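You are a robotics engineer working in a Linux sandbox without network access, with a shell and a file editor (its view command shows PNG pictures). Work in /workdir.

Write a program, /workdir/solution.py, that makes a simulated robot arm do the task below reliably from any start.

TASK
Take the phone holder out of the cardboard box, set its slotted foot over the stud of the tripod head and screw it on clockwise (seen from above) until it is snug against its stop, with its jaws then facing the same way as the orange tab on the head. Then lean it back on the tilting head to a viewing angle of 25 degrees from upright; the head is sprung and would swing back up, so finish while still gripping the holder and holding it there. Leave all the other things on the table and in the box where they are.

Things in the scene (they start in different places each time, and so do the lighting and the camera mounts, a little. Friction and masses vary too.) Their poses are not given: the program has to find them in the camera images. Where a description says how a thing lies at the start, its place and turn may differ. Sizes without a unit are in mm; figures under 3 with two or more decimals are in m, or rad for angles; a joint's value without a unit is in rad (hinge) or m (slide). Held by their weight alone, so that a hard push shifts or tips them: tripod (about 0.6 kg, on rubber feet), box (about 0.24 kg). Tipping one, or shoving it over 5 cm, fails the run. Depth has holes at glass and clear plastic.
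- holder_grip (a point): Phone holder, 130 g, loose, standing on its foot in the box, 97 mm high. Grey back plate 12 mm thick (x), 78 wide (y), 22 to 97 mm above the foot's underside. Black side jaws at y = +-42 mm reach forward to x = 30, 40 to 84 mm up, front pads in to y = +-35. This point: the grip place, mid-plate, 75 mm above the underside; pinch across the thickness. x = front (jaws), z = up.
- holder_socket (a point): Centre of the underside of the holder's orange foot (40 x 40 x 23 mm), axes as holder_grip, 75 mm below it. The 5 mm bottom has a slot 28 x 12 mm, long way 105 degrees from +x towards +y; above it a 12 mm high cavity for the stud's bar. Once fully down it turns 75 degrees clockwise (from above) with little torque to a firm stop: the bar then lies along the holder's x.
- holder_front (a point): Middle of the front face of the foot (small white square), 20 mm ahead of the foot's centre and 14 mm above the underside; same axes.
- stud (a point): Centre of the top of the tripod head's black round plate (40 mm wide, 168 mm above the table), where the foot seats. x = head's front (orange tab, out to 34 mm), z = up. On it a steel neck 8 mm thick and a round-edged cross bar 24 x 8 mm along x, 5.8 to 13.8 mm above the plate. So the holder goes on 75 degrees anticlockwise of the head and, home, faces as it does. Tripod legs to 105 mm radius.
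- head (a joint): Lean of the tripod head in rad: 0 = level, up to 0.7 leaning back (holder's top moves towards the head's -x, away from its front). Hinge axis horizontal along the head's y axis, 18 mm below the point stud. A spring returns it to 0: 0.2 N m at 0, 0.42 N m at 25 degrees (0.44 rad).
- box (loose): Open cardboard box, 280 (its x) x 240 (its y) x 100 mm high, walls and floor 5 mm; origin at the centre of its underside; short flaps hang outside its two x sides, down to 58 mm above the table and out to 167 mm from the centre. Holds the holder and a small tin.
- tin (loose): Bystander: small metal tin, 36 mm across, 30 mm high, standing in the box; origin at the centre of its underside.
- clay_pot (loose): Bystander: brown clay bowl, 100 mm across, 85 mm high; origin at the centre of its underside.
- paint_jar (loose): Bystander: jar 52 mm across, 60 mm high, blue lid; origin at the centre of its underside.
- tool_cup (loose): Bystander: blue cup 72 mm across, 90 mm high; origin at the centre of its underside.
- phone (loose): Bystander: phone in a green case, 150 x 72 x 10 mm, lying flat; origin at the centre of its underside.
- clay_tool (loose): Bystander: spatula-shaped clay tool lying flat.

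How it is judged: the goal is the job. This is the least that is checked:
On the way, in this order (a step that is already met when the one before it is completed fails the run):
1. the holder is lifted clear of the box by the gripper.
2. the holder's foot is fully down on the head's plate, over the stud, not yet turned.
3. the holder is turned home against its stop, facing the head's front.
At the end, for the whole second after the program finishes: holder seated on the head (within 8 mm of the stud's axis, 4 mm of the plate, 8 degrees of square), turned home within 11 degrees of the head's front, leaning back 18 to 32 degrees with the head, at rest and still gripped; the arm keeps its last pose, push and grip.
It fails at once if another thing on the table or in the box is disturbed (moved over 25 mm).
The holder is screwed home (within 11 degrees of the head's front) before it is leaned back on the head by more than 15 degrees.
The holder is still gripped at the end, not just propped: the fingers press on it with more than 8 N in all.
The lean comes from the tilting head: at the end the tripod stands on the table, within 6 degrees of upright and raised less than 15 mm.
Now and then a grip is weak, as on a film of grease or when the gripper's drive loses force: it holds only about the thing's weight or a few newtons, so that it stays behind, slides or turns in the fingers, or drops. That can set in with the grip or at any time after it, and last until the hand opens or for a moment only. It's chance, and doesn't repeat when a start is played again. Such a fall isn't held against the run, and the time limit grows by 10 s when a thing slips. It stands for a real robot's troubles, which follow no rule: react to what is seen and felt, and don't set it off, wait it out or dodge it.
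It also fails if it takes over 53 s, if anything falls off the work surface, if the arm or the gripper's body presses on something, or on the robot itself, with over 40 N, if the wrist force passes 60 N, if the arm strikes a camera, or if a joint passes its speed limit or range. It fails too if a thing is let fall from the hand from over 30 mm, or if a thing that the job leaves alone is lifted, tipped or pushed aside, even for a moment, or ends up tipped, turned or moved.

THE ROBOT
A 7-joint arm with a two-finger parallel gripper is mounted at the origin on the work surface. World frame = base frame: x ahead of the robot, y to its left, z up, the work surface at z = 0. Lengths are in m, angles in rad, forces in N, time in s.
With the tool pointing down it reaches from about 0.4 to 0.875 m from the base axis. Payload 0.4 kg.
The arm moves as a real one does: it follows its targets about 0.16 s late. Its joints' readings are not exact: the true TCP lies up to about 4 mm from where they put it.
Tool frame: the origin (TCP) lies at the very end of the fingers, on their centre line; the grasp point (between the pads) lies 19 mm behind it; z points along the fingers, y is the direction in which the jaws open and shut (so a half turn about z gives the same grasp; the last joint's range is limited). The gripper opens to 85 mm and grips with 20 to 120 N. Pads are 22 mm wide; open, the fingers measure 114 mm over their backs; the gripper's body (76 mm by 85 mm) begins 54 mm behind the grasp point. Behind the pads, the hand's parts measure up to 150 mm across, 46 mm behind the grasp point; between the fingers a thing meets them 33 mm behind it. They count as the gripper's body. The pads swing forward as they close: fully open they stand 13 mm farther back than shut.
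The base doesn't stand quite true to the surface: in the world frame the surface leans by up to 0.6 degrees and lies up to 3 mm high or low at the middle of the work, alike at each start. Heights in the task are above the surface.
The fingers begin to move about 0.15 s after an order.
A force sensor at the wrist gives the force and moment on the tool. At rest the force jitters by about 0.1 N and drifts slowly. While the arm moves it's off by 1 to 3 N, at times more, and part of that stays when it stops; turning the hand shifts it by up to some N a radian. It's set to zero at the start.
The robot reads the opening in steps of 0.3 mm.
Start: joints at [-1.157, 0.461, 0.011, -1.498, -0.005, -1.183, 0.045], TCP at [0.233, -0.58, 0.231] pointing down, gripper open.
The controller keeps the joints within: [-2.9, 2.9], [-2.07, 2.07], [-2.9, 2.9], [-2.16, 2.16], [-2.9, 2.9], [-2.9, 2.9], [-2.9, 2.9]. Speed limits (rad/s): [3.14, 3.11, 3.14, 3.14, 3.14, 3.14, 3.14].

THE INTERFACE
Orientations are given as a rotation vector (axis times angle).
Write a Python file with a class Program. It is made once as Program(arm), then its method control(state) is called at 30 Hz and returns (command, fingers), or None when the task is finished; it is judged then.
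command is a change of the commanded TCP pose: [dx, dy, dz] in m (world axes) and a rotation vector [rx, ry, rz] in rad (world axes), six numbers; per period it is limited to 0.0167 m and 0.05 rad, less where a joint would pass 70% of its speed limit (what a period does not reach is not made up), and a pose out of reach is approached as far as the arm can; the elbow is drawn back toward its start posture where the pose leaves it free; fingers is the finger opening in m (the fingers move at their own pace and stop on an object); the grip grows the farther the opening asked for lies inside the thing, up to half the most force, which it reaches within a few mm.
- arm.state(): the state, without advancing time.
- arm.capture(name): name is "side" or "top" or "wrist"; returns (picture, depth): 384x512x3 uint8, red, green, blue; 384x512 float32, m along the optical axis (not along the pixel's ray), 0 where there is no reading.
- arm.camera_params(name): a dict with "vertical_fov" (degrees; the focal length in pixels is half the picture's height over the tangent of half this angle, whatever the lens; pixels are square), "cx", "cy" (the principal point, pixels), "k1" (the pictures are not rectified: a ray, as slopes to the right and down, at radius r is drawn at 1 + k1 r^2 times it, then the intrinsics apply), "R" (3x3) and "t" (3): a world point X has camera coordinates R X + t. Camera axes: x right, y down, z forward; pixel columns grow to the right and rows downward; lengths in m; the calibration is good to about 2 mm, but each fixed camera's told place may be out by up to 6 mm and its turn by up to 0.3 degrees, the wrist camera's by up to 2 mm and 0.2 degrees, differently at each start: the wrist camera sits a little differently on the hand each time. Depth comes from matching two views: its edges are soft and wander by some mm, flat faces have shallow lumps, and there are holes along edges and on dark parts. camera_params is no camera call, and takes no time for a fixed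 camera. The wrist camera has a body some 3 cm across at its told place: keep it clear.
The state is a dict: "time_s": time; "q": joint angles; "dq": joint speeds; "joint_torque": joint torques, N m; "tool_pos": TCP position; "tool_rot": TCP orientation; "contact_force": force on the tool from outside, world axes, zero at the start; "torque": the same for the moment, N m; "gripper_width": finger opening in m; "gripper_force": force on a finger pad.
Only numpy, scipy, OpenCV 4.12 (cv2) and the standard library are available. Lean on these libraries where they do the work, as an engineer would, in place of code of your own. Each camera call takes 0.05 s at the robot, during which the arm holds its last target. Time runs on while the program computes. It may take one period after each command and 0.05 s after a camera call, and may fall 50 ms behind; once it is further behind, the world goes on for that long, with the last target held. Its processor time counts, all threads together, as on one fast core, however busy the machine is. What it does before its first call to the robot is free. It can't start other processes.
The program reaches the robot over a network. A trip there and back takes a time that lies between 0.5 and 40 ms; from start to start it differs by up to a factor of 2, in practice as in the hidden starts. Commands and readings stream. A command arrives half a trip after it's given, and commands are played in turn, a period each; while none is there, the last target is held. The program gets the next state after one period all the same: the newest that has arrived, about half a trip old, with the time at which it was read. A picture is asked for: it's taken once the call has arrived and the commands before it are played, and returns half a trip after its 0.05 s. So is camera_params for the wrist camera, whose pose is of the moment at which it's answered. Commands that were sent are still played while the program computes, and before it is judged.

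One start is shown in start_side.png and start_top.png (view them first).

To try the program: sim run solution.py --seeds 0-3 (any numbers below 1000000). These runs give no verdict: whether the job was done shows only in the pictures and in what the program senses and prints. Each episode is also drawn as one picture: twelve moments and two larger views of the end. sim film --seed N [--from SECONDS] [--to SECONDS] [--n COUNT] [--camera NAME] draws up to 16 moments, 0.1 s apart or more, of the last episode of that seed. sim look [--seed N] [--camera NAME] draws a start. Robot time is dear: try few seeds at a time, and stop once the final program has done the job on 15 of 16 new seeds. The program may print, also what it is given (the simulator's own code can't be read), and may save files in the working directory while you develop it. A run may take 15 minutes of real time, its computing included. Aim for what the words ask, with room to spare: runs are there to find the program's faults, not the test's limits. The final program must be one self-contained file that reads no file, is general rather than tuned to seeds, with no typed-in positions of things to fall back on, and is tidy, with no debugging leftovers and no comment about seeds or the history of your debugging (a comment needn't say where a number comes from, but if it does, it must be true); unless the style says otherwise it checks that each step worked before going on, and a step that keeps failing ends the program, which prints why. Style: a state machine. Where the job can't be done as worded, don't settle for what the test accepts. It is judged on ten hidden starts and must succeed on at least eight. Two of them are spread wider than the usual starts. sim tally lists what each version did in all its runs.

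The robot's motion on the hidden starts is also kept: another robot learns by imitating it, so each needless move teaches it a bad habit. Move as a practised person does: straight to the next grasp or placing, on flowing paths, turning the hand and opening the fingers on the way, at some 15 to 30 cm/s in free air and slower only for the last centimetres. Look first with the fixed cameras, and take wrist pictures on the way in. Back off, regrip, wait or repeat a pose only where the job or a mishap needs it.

View /workdir/start_side.png

View /workdir/start_top.png

```bash
cd /workdir; ls -la; sim --help; sim run --help; sim film --help; sim look --help; nproc; python3 -c "import matplotlib; print(matplotlib.__version__)"
```

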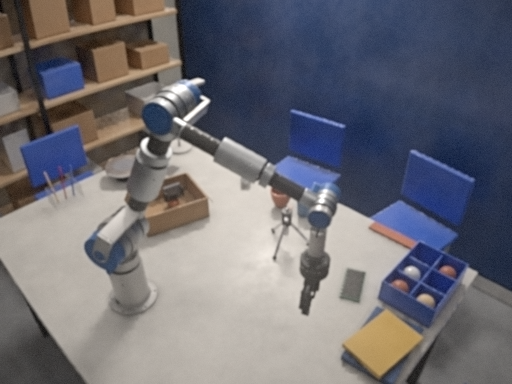

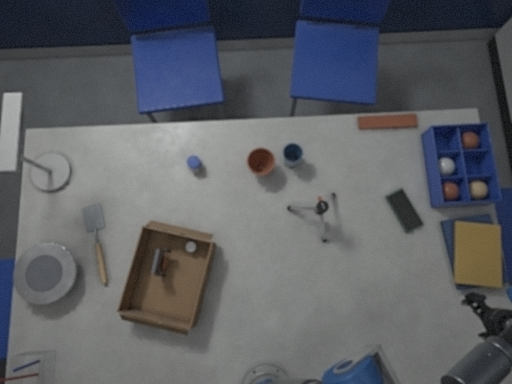

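```text
total 540
drwxr-xr-x  3 agent agent   4096 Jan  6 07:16 .
drwxr-xr-x 23 root  root    4096 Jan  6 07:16 ..
drwxr-xr-x  2 agent agent   4096 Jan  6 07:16 pics
-rw-r--r--  1 agent agent 280783 Jan  1  1970 start_side.png
-rw-r--r--  1 agent agent 254656 Jan  1  1970 start_top.png
usage: sim [-h] {run,look,film,tally} ...

positional arguments:
  {run,look,film,tally}

options:
  -h, --help            show this help message and exit
usage: sim run [-h] [--seeds SEEDS] [--film] program

positional arguments:
  program

options:
  -h, --help     show this help message and exit
  --seeds SEEDS
  --film
usage: sim film [-h] [--seed SEED] [--from START] [--to STOP] [--n N]
                [--camera CAMERA]

options:
  -h, --help       show this help message and exit
  --seed SEED
  --from START
  --to STOP
  --n N
  --camera CAMERA
usage: sim look [-h] [--seed SEED] [--camera CAMERA]

options:
  -h, --help       show this help message and exit
  --seed SEED
  --camera CAMERA
4
Traceback (most recent call last):
  File "<string>", line 1, in <module>
    import matplotlib; print(matplotlib.__version__)
    ^^^^^^^^^^^^^^^^^
ModuleNotFoundError: No module named 'matplotlib'
```

```bash
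cd /workdir; mkdir -p data; cat > probe0.py <<'E'
import numpy as np, pickle, time, os
class Program:
    def __init__(s, arm):
        s.arm=arm
        d={}
        d['state']=arm.state()
        for n in ['top','side','wrist']:
            d[n]=arm.capture(n); d[n+'_p']=arm.camera_params(n)
        d['state2']=arm.state()
        k=len([f for f in os.listdir('/workdir/data') if f.startswith('s')])
        pickle.dump(d,open('/workdir/data/s%d.pkl'%k,'wb'))
        if k==0:
            for kk in d:
                if kk.endswith('_p') or kk.startswith('state'): print(kk,d[kk])
    def control(s,st): return None
E
sim run probe0.py --seeds 0-7; ls data pics; python3 -c "import scipy,numpy;print(scipy.__version__,numpy.__version__)"
```

```text
seed 0: ran (1.46 s)
  peaks (forces smoothed over 0.04 s; joint_speed as a share of its limit): {'wrist_N': 0.07, 'joint_speed': 0.0}
seed 1: ran (1.46 s)
  peaks (forces smoothed over 0.04 s; joint_speed as a share of its limit): {'wrist_N': 0.07, 'joint_speed': 0.0}
  printed:
    state {'time_s': 0.0, 'q': array([-1.15679498,  0.46118093,  0.01158715, -1.49909892, -0.00541054,
           -1.18278797,  0.04499686]), 'dq': array([-0.00076845, -0.00013536,  0.00099173,  0.00058878,  0.00055674,
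            0.0004739 ,  0.00032004]), 'joint_torque': array([-1.59119104e-01, -3.36840800e+01, -1.05006503e+00,  1.34023146e+01,
           -3.87330090e-01, -5.51613743e-04,  4.12261987e-02]), 'tool_pos': array([ 0.23277679, -0.57959771,  0.23054654]), 'tool_rot': array([-2.60187835e+00,  1.75905793e+00,  1.80812071e-03]), 'contact_force': array([0., 0., 0.]), 'torque': array([ 0.0049825 , -0.01139972,  0.00337272]), 'gripper_force': 0.0, 'gripper_width': 0.085536}
    top_p {'vertical_fov': 53.89918518317811, 'cx': 262.8973195055732, 'cy': 197.27834764010552, 'k1': 0.013768202971071588, 'R': array([[-0.01977709, -0.99978268, -0.0065925 ],
           [-0.97955564,  0.02069646, -0.20010599],
           [ 0.20019894,  0.00250021, -0.97975208]]), 't': array([0.01731754, 0.62163681, 1.22883926])}
    side_p {'vertical_fov': 48.868545638186504, 'cx': 250.56167169304535, 'cy': 194.82868038352723, 'k1': -0.1585809363287509, 'R': array([[ 0.67757819, -0.73517293, -0.02021295],
           [-0.42373926, -0.36778434, -0.82775583],
           [ 0.60110967,  0.56943432, -0.56072428]]), 't': array([-0.41247488,  0.35390304,  1.41863034])}
    wrist_p {'vertical_fov': 66.7958110433891, 'cx': 256.5036856759102, 'cy': 192.79970820052364, 'k1': 0.01035311290243431, 'R': array([[-9.27791134e-01, -3.73099402e-01, -6.69448146e-04],
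           [-3.58209456e-01,  8.90259396e-01,  2.81290229e-01],
           [-1.04353234e-01,  2.61218383e-01, -9.59622509e-01]]), 't': array([0.01793746, 0.56354172, 0.55315829])}
    state2 {'time_s': 0.1583, 'q': array([-1.15680131,  0.46117651,  0.01158351, -1.49909053, -0.00541486,
           -1.18278416,  0.04499651]), 'dq': array([ 0.00044236,  0.00032937, -0.00024674,  0.00014138, -0.00055162,
           -0.00017547, -0.00038669]), 'joint_torque': array([-1.21252834e-01, -3.47918838e+01, -1.17085240e+00,  1.38425623e+01,
           -4.38956373e-01, -1.93955346e-02, -4.36283036e-02]), 'tool_pos': array([ 0.23277216, -0.57960508,  0.23055307]), 'tool_rot': array([-2.60188283e+00,  1.75907545e+00,  1.79057342e-03]), 'contact_force': array([ 0.01279718,  0.08735411, -0.05663668]), 'torque': array([ 0.0060277 , -0.01096461,  0.00895802]), 'gripper_force': 0.0, 'gripper_width': 0.085536}
seed 2: ran (1.46 s)
  peaks (forces smoothed over 0.04 s; joint_speed as a share of its limit): {'wrist_N': 0.07, 'joint_speed': 0.0}
seed 3: ran (1.46 s)
  peaks (forces smoothed over 0.04 s; joint_speed as a share of its limit): {'wrist_N': 0.07, 'joint_speed': 0.0}
seed 4: ran (1.46 s)
  peaks (forces smoothed over 0.04 s; joint_speed as a share of its limit): {'wrist_N': 0.07, 'joint_speed': 0.0}
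seed 5: ran (1.46 s)
  peaks (forces smoothed over 0.04 s; joint_speed as a share of its limit): {'wrist_N': 0.07, 'joint_speed': 0.0}
seed 6: ran (1.46 s)
  peaks (forces smoothed over 0.04 s; joint_speed as a share of its limit): {'wrist_N': 0.07, 'joint_speed': 0.0}
seed 7: ran (1.46 s)
  peaks (forces smoothed over 0.04 s; joint_speed as a share of its limit): {'wrist_N': 0.07, 'joint_speed': 0.0}
8 run
data:
s0.pkl
s1.pkl
s2.pkl
s3.pkl
s4.pkl
s5.pkl
s6.pkl
s7.pkl

pics:
1.16.1 2.3.5
```

```bash
cd /workdir; ls -R run* | head -30; cat > v0.py <<'E'
import pickle,numpy as np,cv2
D=[pickle.load(open(f'data/s{k}.pkl','rb')) for k in range(8)]
im=[d['top'][0][:,:,::-1] for d in D]
cv2.imwrite('pics/tops.png',np.vstack([np.hstack(im[0:3]),np.hstack(im[3:6]),np.hstack(im[6:8]+[D[0]['wrist'][0][:,:,::-1]])]))
im=[d['side'][0][:,:,::-1] for d in D]
cv2.imwrite('pics/sides.png',np.vstack([np.hstack(im[0:3]),np.hstack(im[3:6]),np.hstack(im[6:8]+[D[1]['wrist'][0][:,:,::-1]])]))
from scipy.spatial.transform import Rotation as Ro
np.set_printoptions(precision=4,suppress=True)
for d in D:
    s=d['state2'];Rt=Ro.from_rotvec(s['tool_rot']).as_matrix();p=d['wrist_p']
    c=-p['R'].T@p['t']
    print(s['tool_pos'],Rt.T@(c-s['tool_pos']),(Rt.T@p['R'].T).ravel(), p['vertical_fov'],p['k1'])
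    for n in ['top','side']:
        p=d[n+'_p'];print('   ',n,-p['R'].T@p['t'],p['vertical_fov'],p['k1'])
print(Rt)
E
python3 v0.py
```

View /workdir/pics/tops.png

View /workdir/pics/sides.png

```text
[ 0.2328 -0.5796  0.2306] [ 0.0716 -0.018  -0.1419] [ 0.0005 -0.96   -0.2799  1.      0.0007 -0.0004  0.0006 -0.2799  0.96  ] 66.7958110433891 0.01035311290243431
    top [0.3633 0.0014 1.3285] 53.89918518317811 0.013768202971071588
    side [-0.4233 -0.9809  1.0801] 48.868545638186504 -0.1585809363287509
[ 0.2328 -0.5796  0.2306] [ 0.0716 -0.018  -0.1419] [ 0.0005 -0.96   -0.2799  1.      0.0007 -0.0004  0.0006 -0.2799  0.96  ] 66.7958110433891 0.01035311290243431
    top [0.3877 0.0015 1.3348] 53.89918518317811 0.013768202971071588
    side [-0.4433 -0.9714  1.0663] 48.868545638186504 -0.1585809363287509
[ 0.2328 -0.5796  0.2305] [ 0.0716 -0.018  -0.1419] [ 0.0005 -0.96   -0.2799  1.      0.0007 -0.0004  0.0006 -0.2799  0.96  ] 66.7958110433891 0.01035311290243431
    top [ 0.3809 -0.0092  1.3075] 53.89918518317811 0.013768202971071588
    side [-0.4228 -0.9952  1.0656] 48.868545638186504 -0.1585809363287509
[ 0.2328 -0.5796  0.2306] [ 0.0716 -0.018  -0.1419] [ 0.0005 -0.96   -0.2799  1.      0.0007 -0.0004  0.0006 -0.2799  0.96  ] 66.7958110433891 0.01035311290243431
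    top [0.3747 0.0183 1.3338] 53.89918518317811 0.013768202971071588
    side [-0.4271 -0.977   1.1018] 48.868545638186504 -0.1585809363287509
[ 0.2328 -0.5796  0.2305] [ 0.0716 -0.018  -0.1419] [ 0.0005 -0.96   -0.2799  1.      0.0007 -0.0004  0.0006 -0.2799  0.96  ] 66.7958110433891 0.01035311290243431
    top [0.3732 0.0132 1.3196] 53.89918518317811 0.013768202971071588
    side [-0.4403 -0.9842  1.0854] 48.868545638186504 -0.1585809363287509
[ 0.2328 -0.5796  0.2306] [ 0.0716 -0.018  -0.1419] [ 0.0005 -0.96   -0.2799  1.      0.0007 -0.0004  0.0006 -0.2799  0.96  ] 66.7958110433891 0.01035311290243431
    top [ 0.3601 -0.008   1.3125] 53.89918518317811 0.013768202971071588
    side [-0.4413 -0.9995  1.086 ] 48.868545638186504 -0.1585809363287509
[ 0.2328 -0.5796  0.2306] [ 0.0716 -0.018  -0.1419] [ 0.0005 -0.96   -0.2799  1.      0.0007 -0.0004  0.0006 -0.2799  0.96  ] 66.7958110433891 0.01035311290243431
    top [ 0.4004 -0.0128  1.3221] 53.89918518317811 0.013768202971071588
    side [-0.4227 -0.9947  1.0789] 48.868545638186504 -0.1585809363287509
[ 0.2328 -0.5796  0.2306] [ 0.0716 -0.018  -0.1419] [ 0.0005 -0.96   -0.2799  1.      0.0007 -0.0004  0.0006 -0.2799  0.96  ] 66.7958110433891 0.01035311290243431
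    top [ 0.3643 -0.0117  1.3318] 53.89918518317811 0.013768202971071588
    side [-0.4077 -1.0081  1.0946] 48.868545638186504 -0.1585809363287509
[[ 0.3726 -0.928  -0.0005]
 [-0.928  -0.3726  0.0014]
 [-0.0014 -0.0001 -1.    ]]
ls: cannot access 'run*': No such file or directory
```

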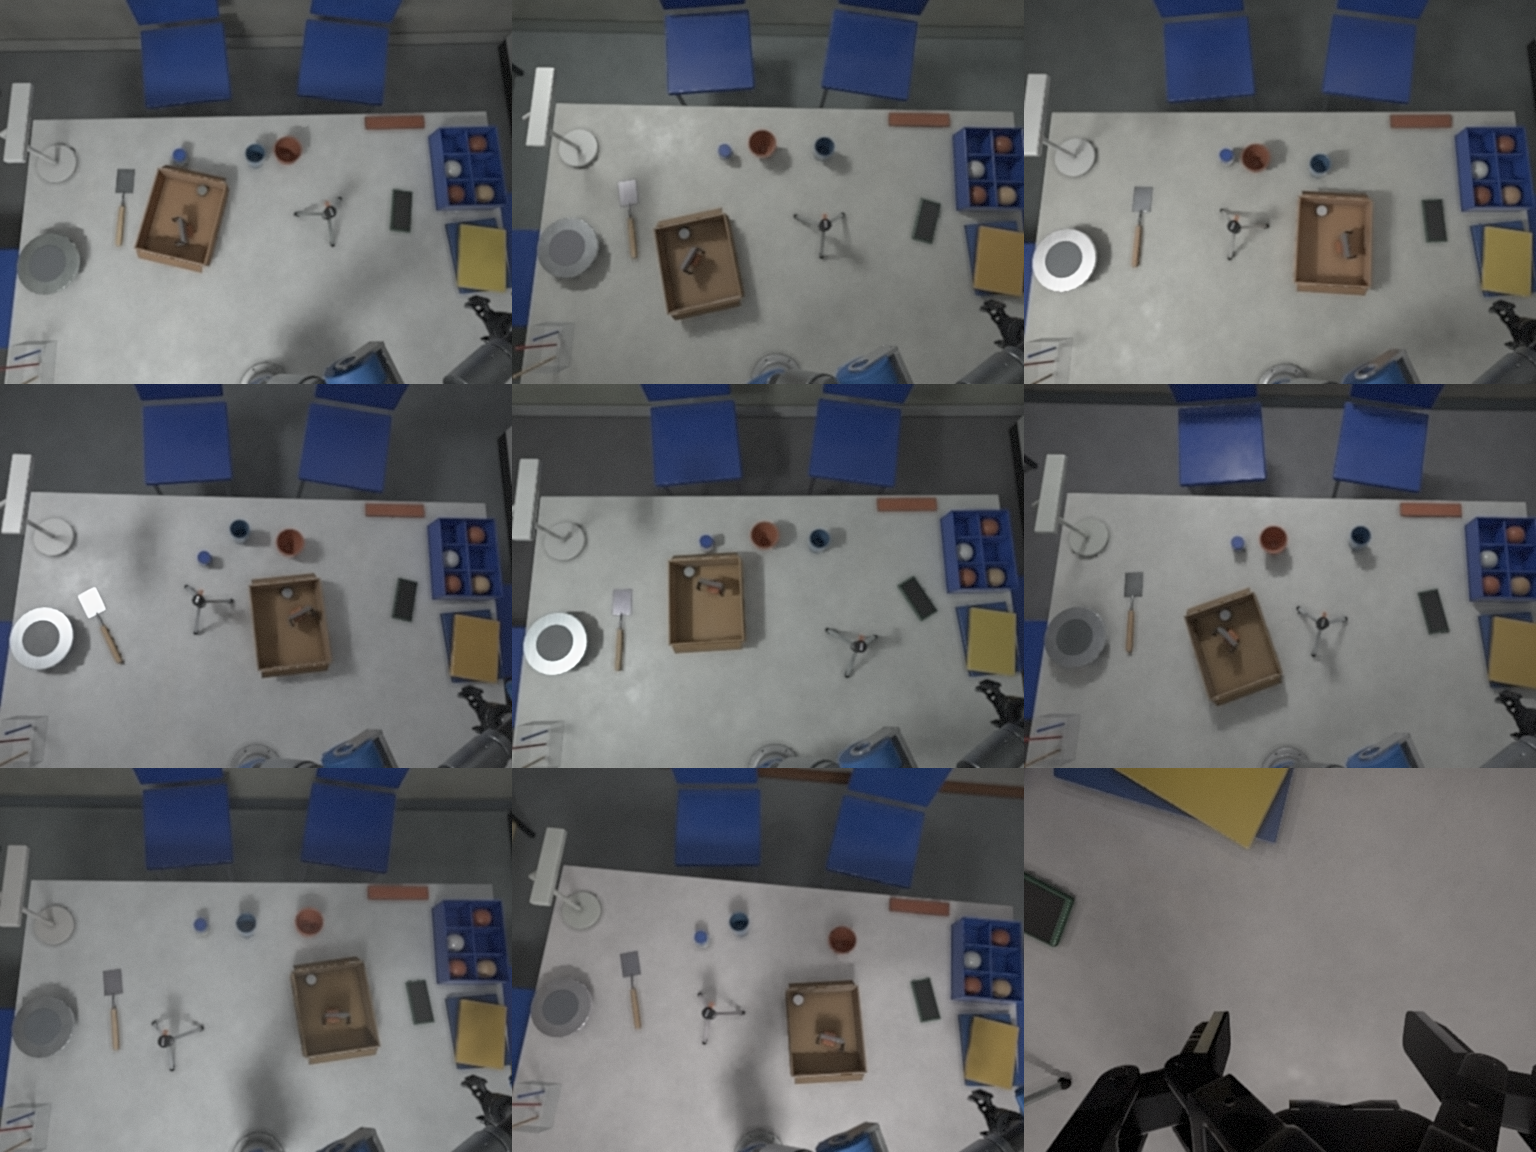

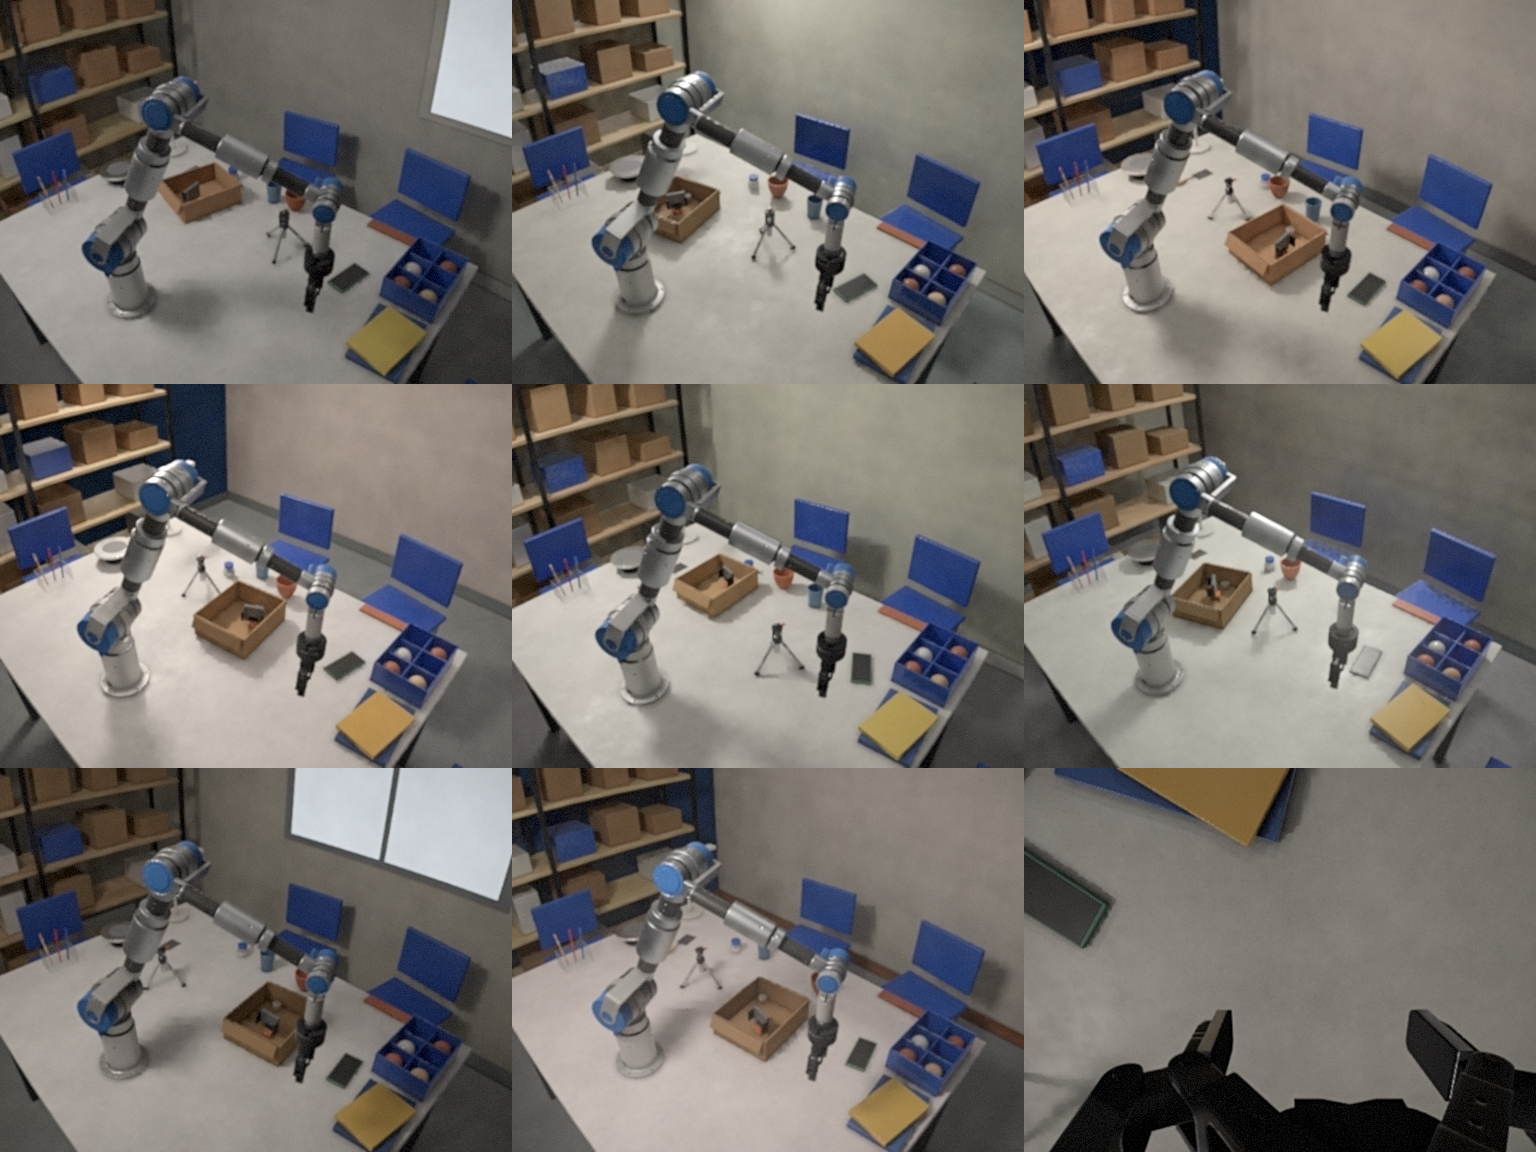

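```bash
cd /workdir; cat > geo.py <<'E'
import numpy as np,cv2
def rays(p):
    f=192/np.tan(np.radians(p['vertical_fov'])/2)
    u,v=np.meshgrid(np.arange(512),np.arange(384))
    xd=(u-p['cx'])/f;yd=(v-p['cy'])/f
    x,y=xd.copy(),yd.copy()
    for _ in range(8):
        s=1+p['k1']*(x*x+y*y);x=xd/s;y=yd/s
    return np.dstack([x,y,np.ones_like(x)])
def cloud(dep,p):
    return (rays(p)*dep[...,None]-p['t'])@p['R']
def proj(X,p):
    f=192/np.tan(np.radians(p['vertical_fov'])/2)
    c=X@p['R'].T+p['t'];s=c[...,:2]/c[...,2:]
    s=s*(1+p['k1']*(s*s).sum(-1,keepdims=True))
    return s*f+[p['cx'],p['cy']]
def hm(z,ok,lo,hi):
    m=cv2.applyColorMap(np.clip((z-lo)/(hi-lo)*255,0,255).astype(np.uint8),cv2.COLORMAP_TURBO);m[~ok]=0;return m
E
cat > v1.py <<'E'
import pickle
from geo import *
D=[pickle.load(open(f'data/s{k}.pkl','rb')) for k in range(8)]
rows=[]
for d in D[:4]:
    im,dep=d['top'];P=cloud(dep,d['top_p'])
    sl=np.s_[130:330,120:400]
    rows.append(cv2.resize(np.hstack([im[sl][:,:,::-1],hm(P[...,2],dep>0,-.01,.19)[sl]]),None,fx=3,fy=3,interpolation=cv2.INTER_NEAREST))
cv2.imwrite('pics/a.png',np.vstack(rows[:2]));cv2.imwrite('pics/b.png',np.vstack(rows[2:]))
E
python3 v1.py
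```

View /workdir/pics/a.png

View /workdir/pics/b.png

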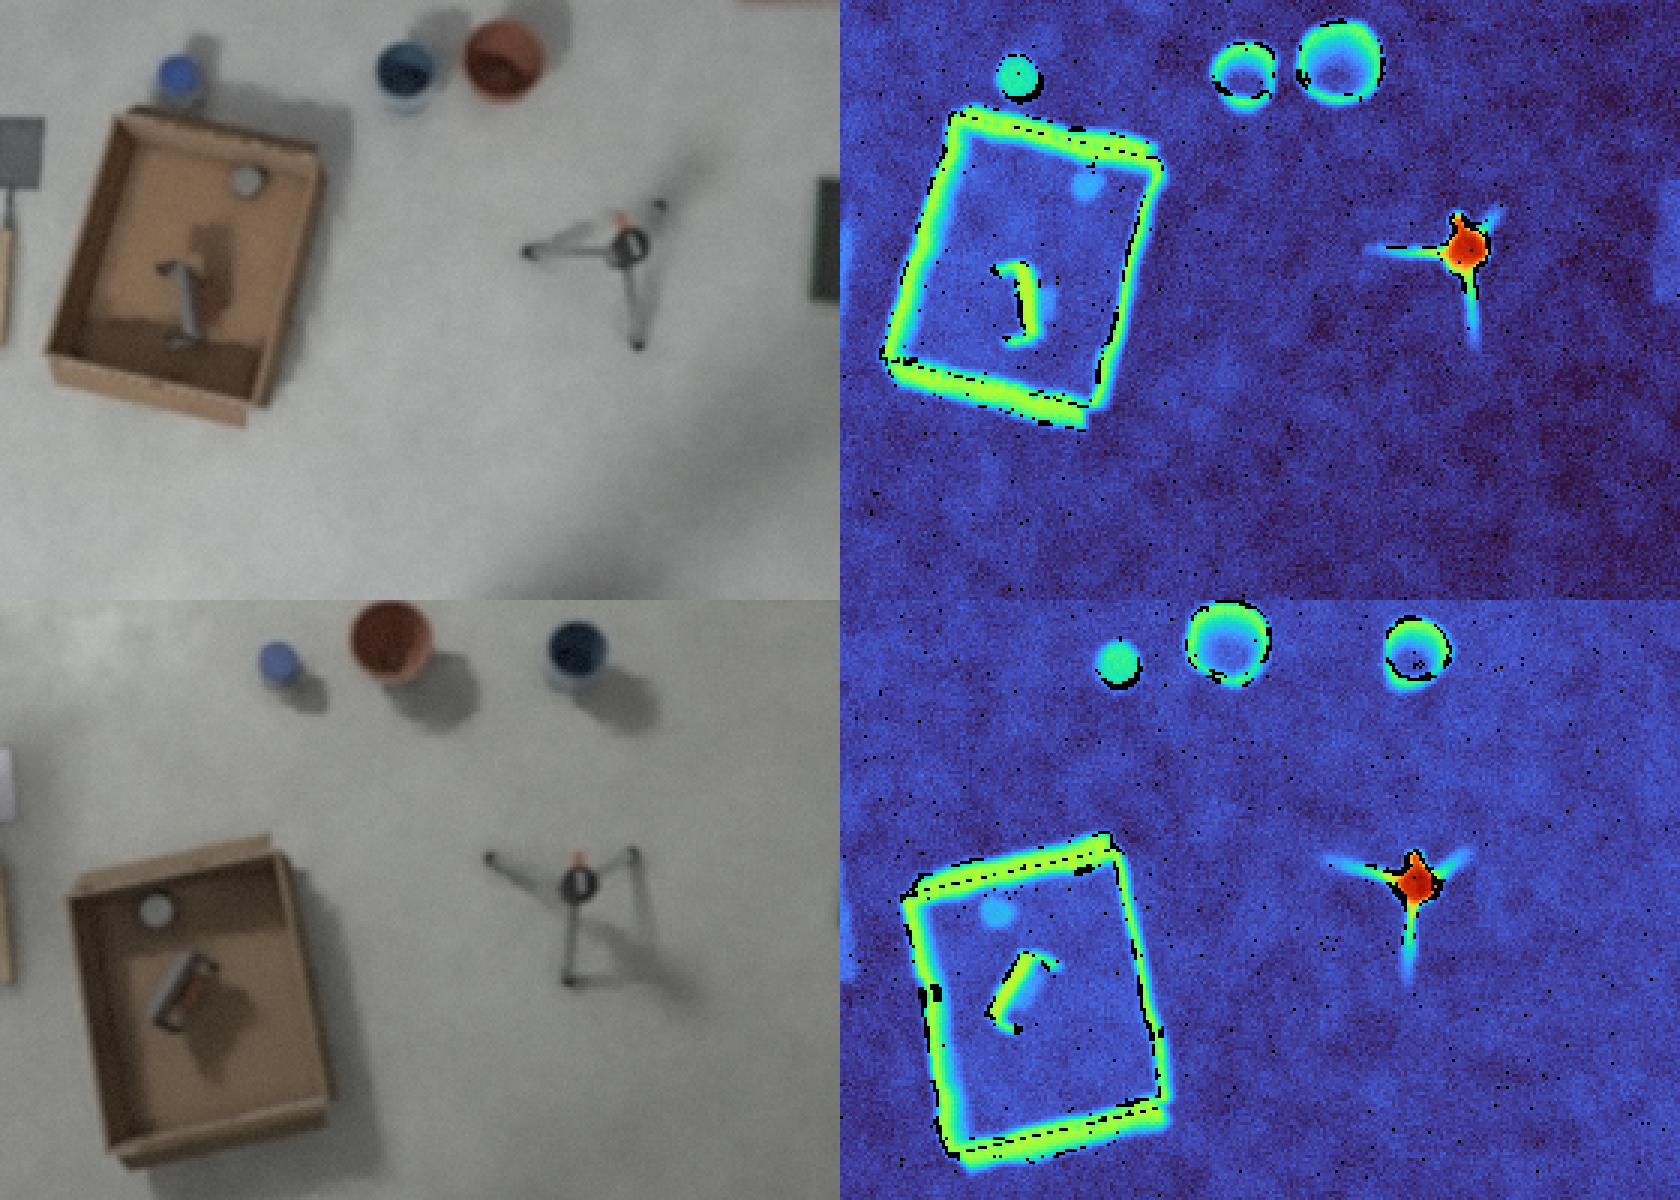

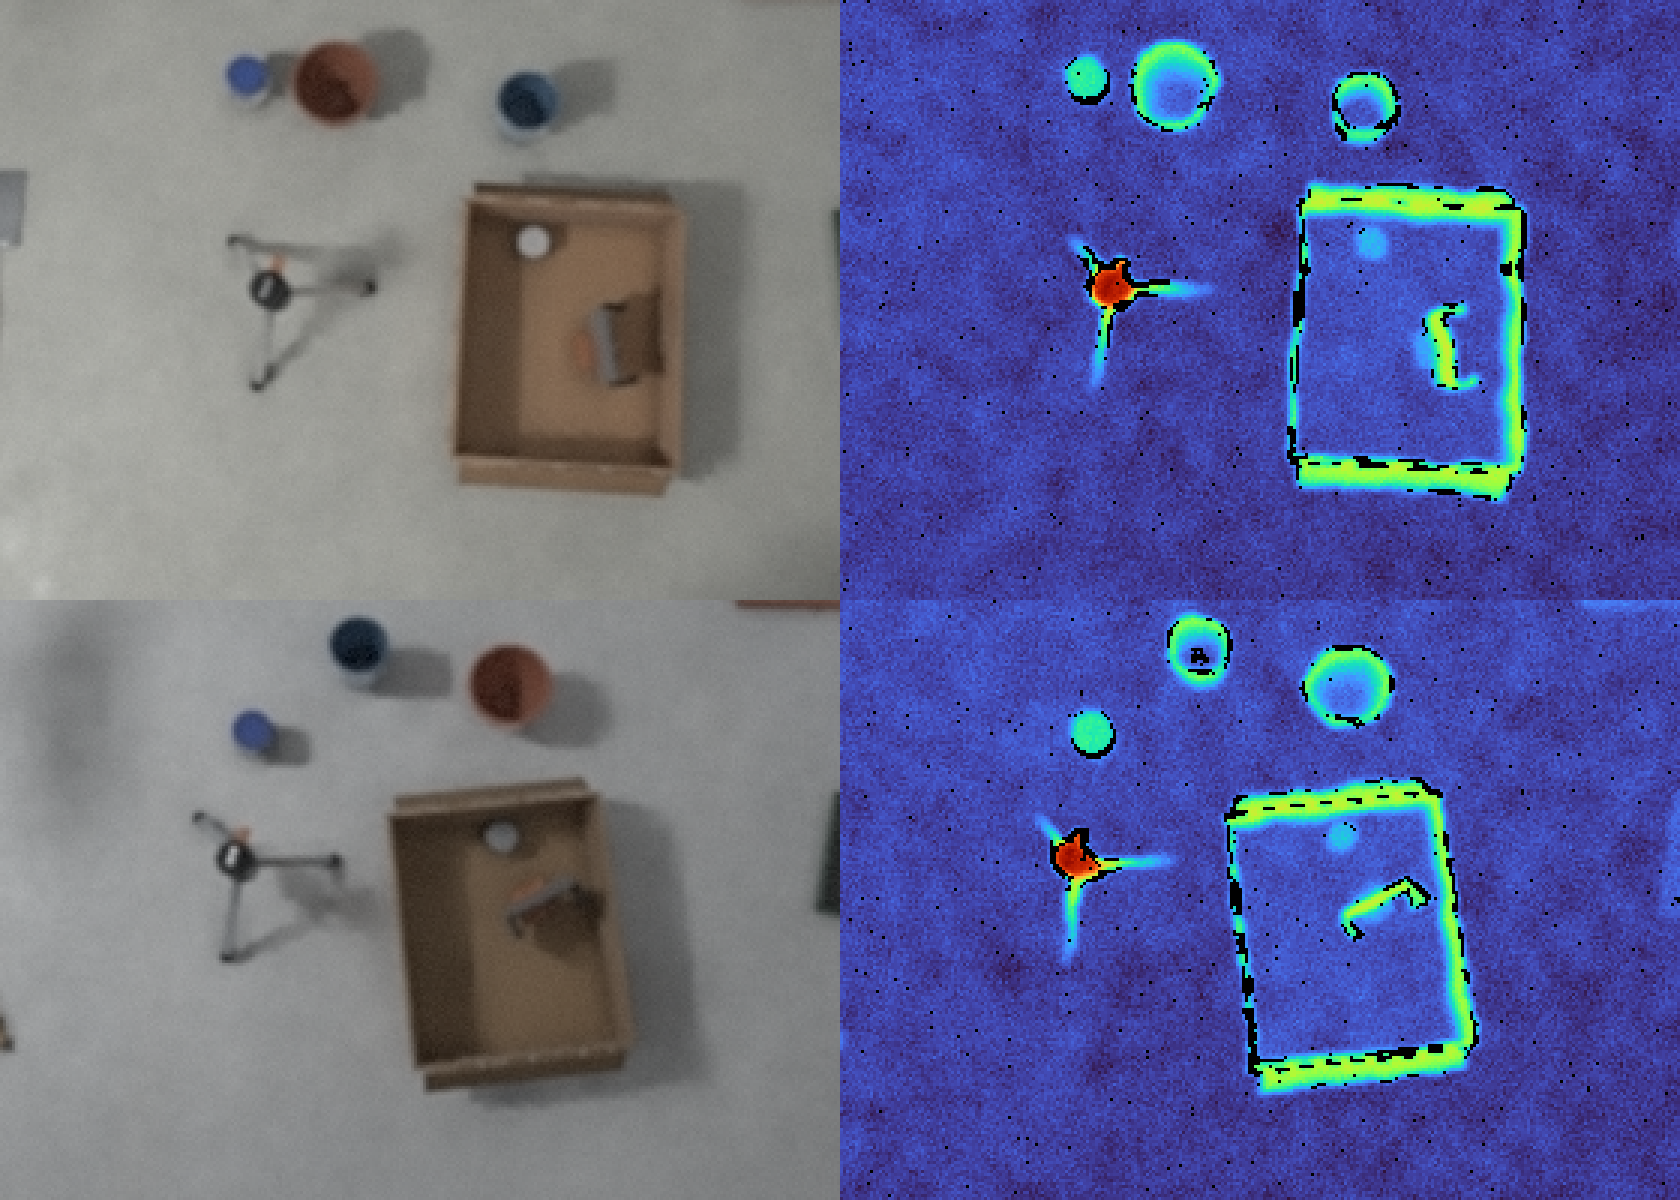

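```bash
cd /workdir; cat > top.py <<'E'
import numpy as np,cv2
from scipy import ndimage
from geo import *
def rot2(a): return np.array([[np.cos(a),-np.sin(a)],[np.sin(a),np.cos(a)]])
def table(P,ok):
    r=np.hypot(P[...,0],P[...,1])
    Q=P[ok&(r>.25)&(r<.9)&(P[...,0]>.1)&(abs(P[...,2])<.03)][::7]
    A=np.c_[Q[:,:2],np.ones(len(Q))];c=np.array([0,0,np.median(Q[:,2])])
    for tol in(.012,.007,.005):
        m=abs(A@c-Q[:,2])<tol;c=np.linalg.lstsq(A[m],Q[m,2],rcond=None)[0]
    return c
def survey(im,dep,p):
    P=cloud(dep,p);ok=dep>0;c=table(P,ok)
    h=P[...,2]-P[...,:2]@c[:2]-c[2]
    r=np.hypot(P[...,0],P[...,1]);ok&=(r>.25)&(r<1.0)&(P[...,0]>.15)
    lab,n=ndimage.label(ok&(h>.135));best=None
    f=im.astype(float);org=(f[...,0]-f[...,2])/(f.sum(-1)+30)
    for i,sl in enumerate(ndimage.find_objects(lab)):
        m=lab==i+1
        if m.sum()<40 or m.sum()>400: continue
        if abs(np.percentile(h[m],70)-.17)>.02: continue
        best=np.median(P[m&(h>.155)],axis=0)
        v,u=np.nonzero(ndimage.binary_dilation(m,iterations=3)&(org>.1))
        d=rays(p)[v,u]@p['R'];o=-p['R'].T@p['t'];X=o+d*((best[2]-.008-o[2])/d[:,2:]);w=org[v,u]-.1
        t=(X[:,:2]*w[:,None]).sum(0)/w.sum()-best[:2]
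        head=np.r_[best,np.arctan2(t[1],t[0])]
    g=.005;Q=P[ok&(h>.08)&(h<.115)]
    G=np.zeros((220,400),np.float32);G[(Q[:,0]/g).astype(int),((Q[:,1]+1)/g).astype(int)]=1
    G=cv2.GaussianBlur(G,(0,0),1);bs=(-1,)
    for a in np.radians(np.arange(-90,90,3)):
        T=np.zeros((81,81),np.float32);cs=np.array([[1,1],[1,-1],[-1,-1],[-1,1]])*[.1375,.1175]@rot2(a).T/g+40
        cv2.polylines(T,[np.round(cs[:,::-1]*16).astype(np.int32)],True,1,1,cv2.LINE_8,4)
        _,s,_,l=cv2.minMaxLoc(cv2.filter2D(G,-1,T/T.sum(),borderType=cv2.BORDER_CONSTANT))
        if s>bs[0]:bs=(s,(l[1]+.5)*g,(l[0]+.5)*g-1,a)
    box=np.array(bs[1:]);L=(P[...,:2]-box[:2])@rot2(box[2])
    m=ok&(abs(L[...,0])<.12)&(abs(L[...,1])<.1)&(h>.065)&(h<.115)
    Q=P[m][:,:2];hh=h[m];c0=np.median(Q[hh>.085],axis=0);bs2=(-1,)
    dx=np.arange(-.016,.0161,.002);D=np.stack(np.meshgrid(dx,dx),-1).reshape(-1,1,2)
    for a in np.radians(np.arange(0,360,4)):
        q=(Q-c0)@rot2(a)-D;x,y=q[...,0],abs(q[...,1])
        d1=np.hypot(np.maximum(abs(x)-.002,0),np.maximum(y-.04,0));d2=np.hypot(np.maximum(abs(x-.014)-.014,0),y-.042)
        s=np.exp(-np.minimum(d1,d2)**2/2/.004**2).mean(1);k=s.argmax()
        if s[k]>bs2[0]:bs2=(s[k],*(c0+rot2(a)@D[k,0]),a)
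    return c,head,box,np.array(bs2[1:]),bs[0],bs2[0]
if __name__=='__main__':
    import pickle,time
    np.set_printoptions(precision=3,suppress=True)
    for k in range(8):
        d=pickle.load(open(f'data/s{k}.pkl','rb'));t=time.time();r=survey(*d['top'],d['top_p']);print(*r,time.time()-t, (r[3][:2]-r[2][:2])@rot2(r[2][2]))
E
python3 top.py
```

```text
[ 0.004  0.007 -0.002] [ 0.549 -0.199  0.168    nan] [ 0.557  0.278 -0.262] [0.514 0.272 1.676] 0.4523434340953827 0.8410212563362988 0.4854614734649658 [-0.041 -0.017]
[ 0.004 -0.002  0.002] [ 0.505 -0.138  0.17  -0.063] [0.378 0.262 0.209] [0.391 0.292 4.259] 0.43957579135894775 0.8778548008781316 0.46405029296875 [0.019 0.026]
[0.004 0.002 0.001] [ 0.519  0.149  0.173 -0.175] [ 0.473 -0.157 -0.052] [ 0.458 -0.193  4.887] 0.3857874870300293 0.8034667646562901 0.47409820556640625 [-0.012 -0.036]
[ 0.008  0.002 -0.   ] [0.543 0.195 0.173   nan] [ 0.482 -0.098  0.105] [ 0.518 -0.129  3.63 ] 0.3185407817363739 0.8906897494530093 0.47467613220214844 [ 0.033 -0.035]
[ 0.004  0.002 -0.006] [ 0.39  -0.258  0.162 -0.314] [0.547 0.222 0.052] [0.607 0.207 2.862] 0.4225931465625763 0.8421722103104982 0.4735231399536133 [ 0.058 -0.019]
[ 0.007  0.001 -0.006] [ 0.475 -0.094  0.168    nan] [0.403 0.183 0.367] [0.428 0.202 2.443] 0.3660179376602173 0.8601159789614543 0.4573681354522705 [0.03  0.009]
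[ 0.005 -0.003 -0.001] [0.375 0.28  0.167   nan] [ 0.478 -0.247  0.157] [ 0.463 -0.251  3.142] 0.3713669776916504 0.87315650930377 0.467846155166626 [-0.015 -0.001]
[ 0.001  0.001 -0.001] [ 0.438  0.198  0.166 -0.109] [ 0.417 -0.172  0.157] [ 0.397 -0.194  2.932] 0.3533936142921448 0.8905987777165701 0.5162363052368164 [-0.024 -0.018]
/workdir/top.py:25: RuntimeWarning: invalid value encountered in divide
  t=(X[:,:2]*w[:,None]).sum(0)/w.sum()-best[:2]
```

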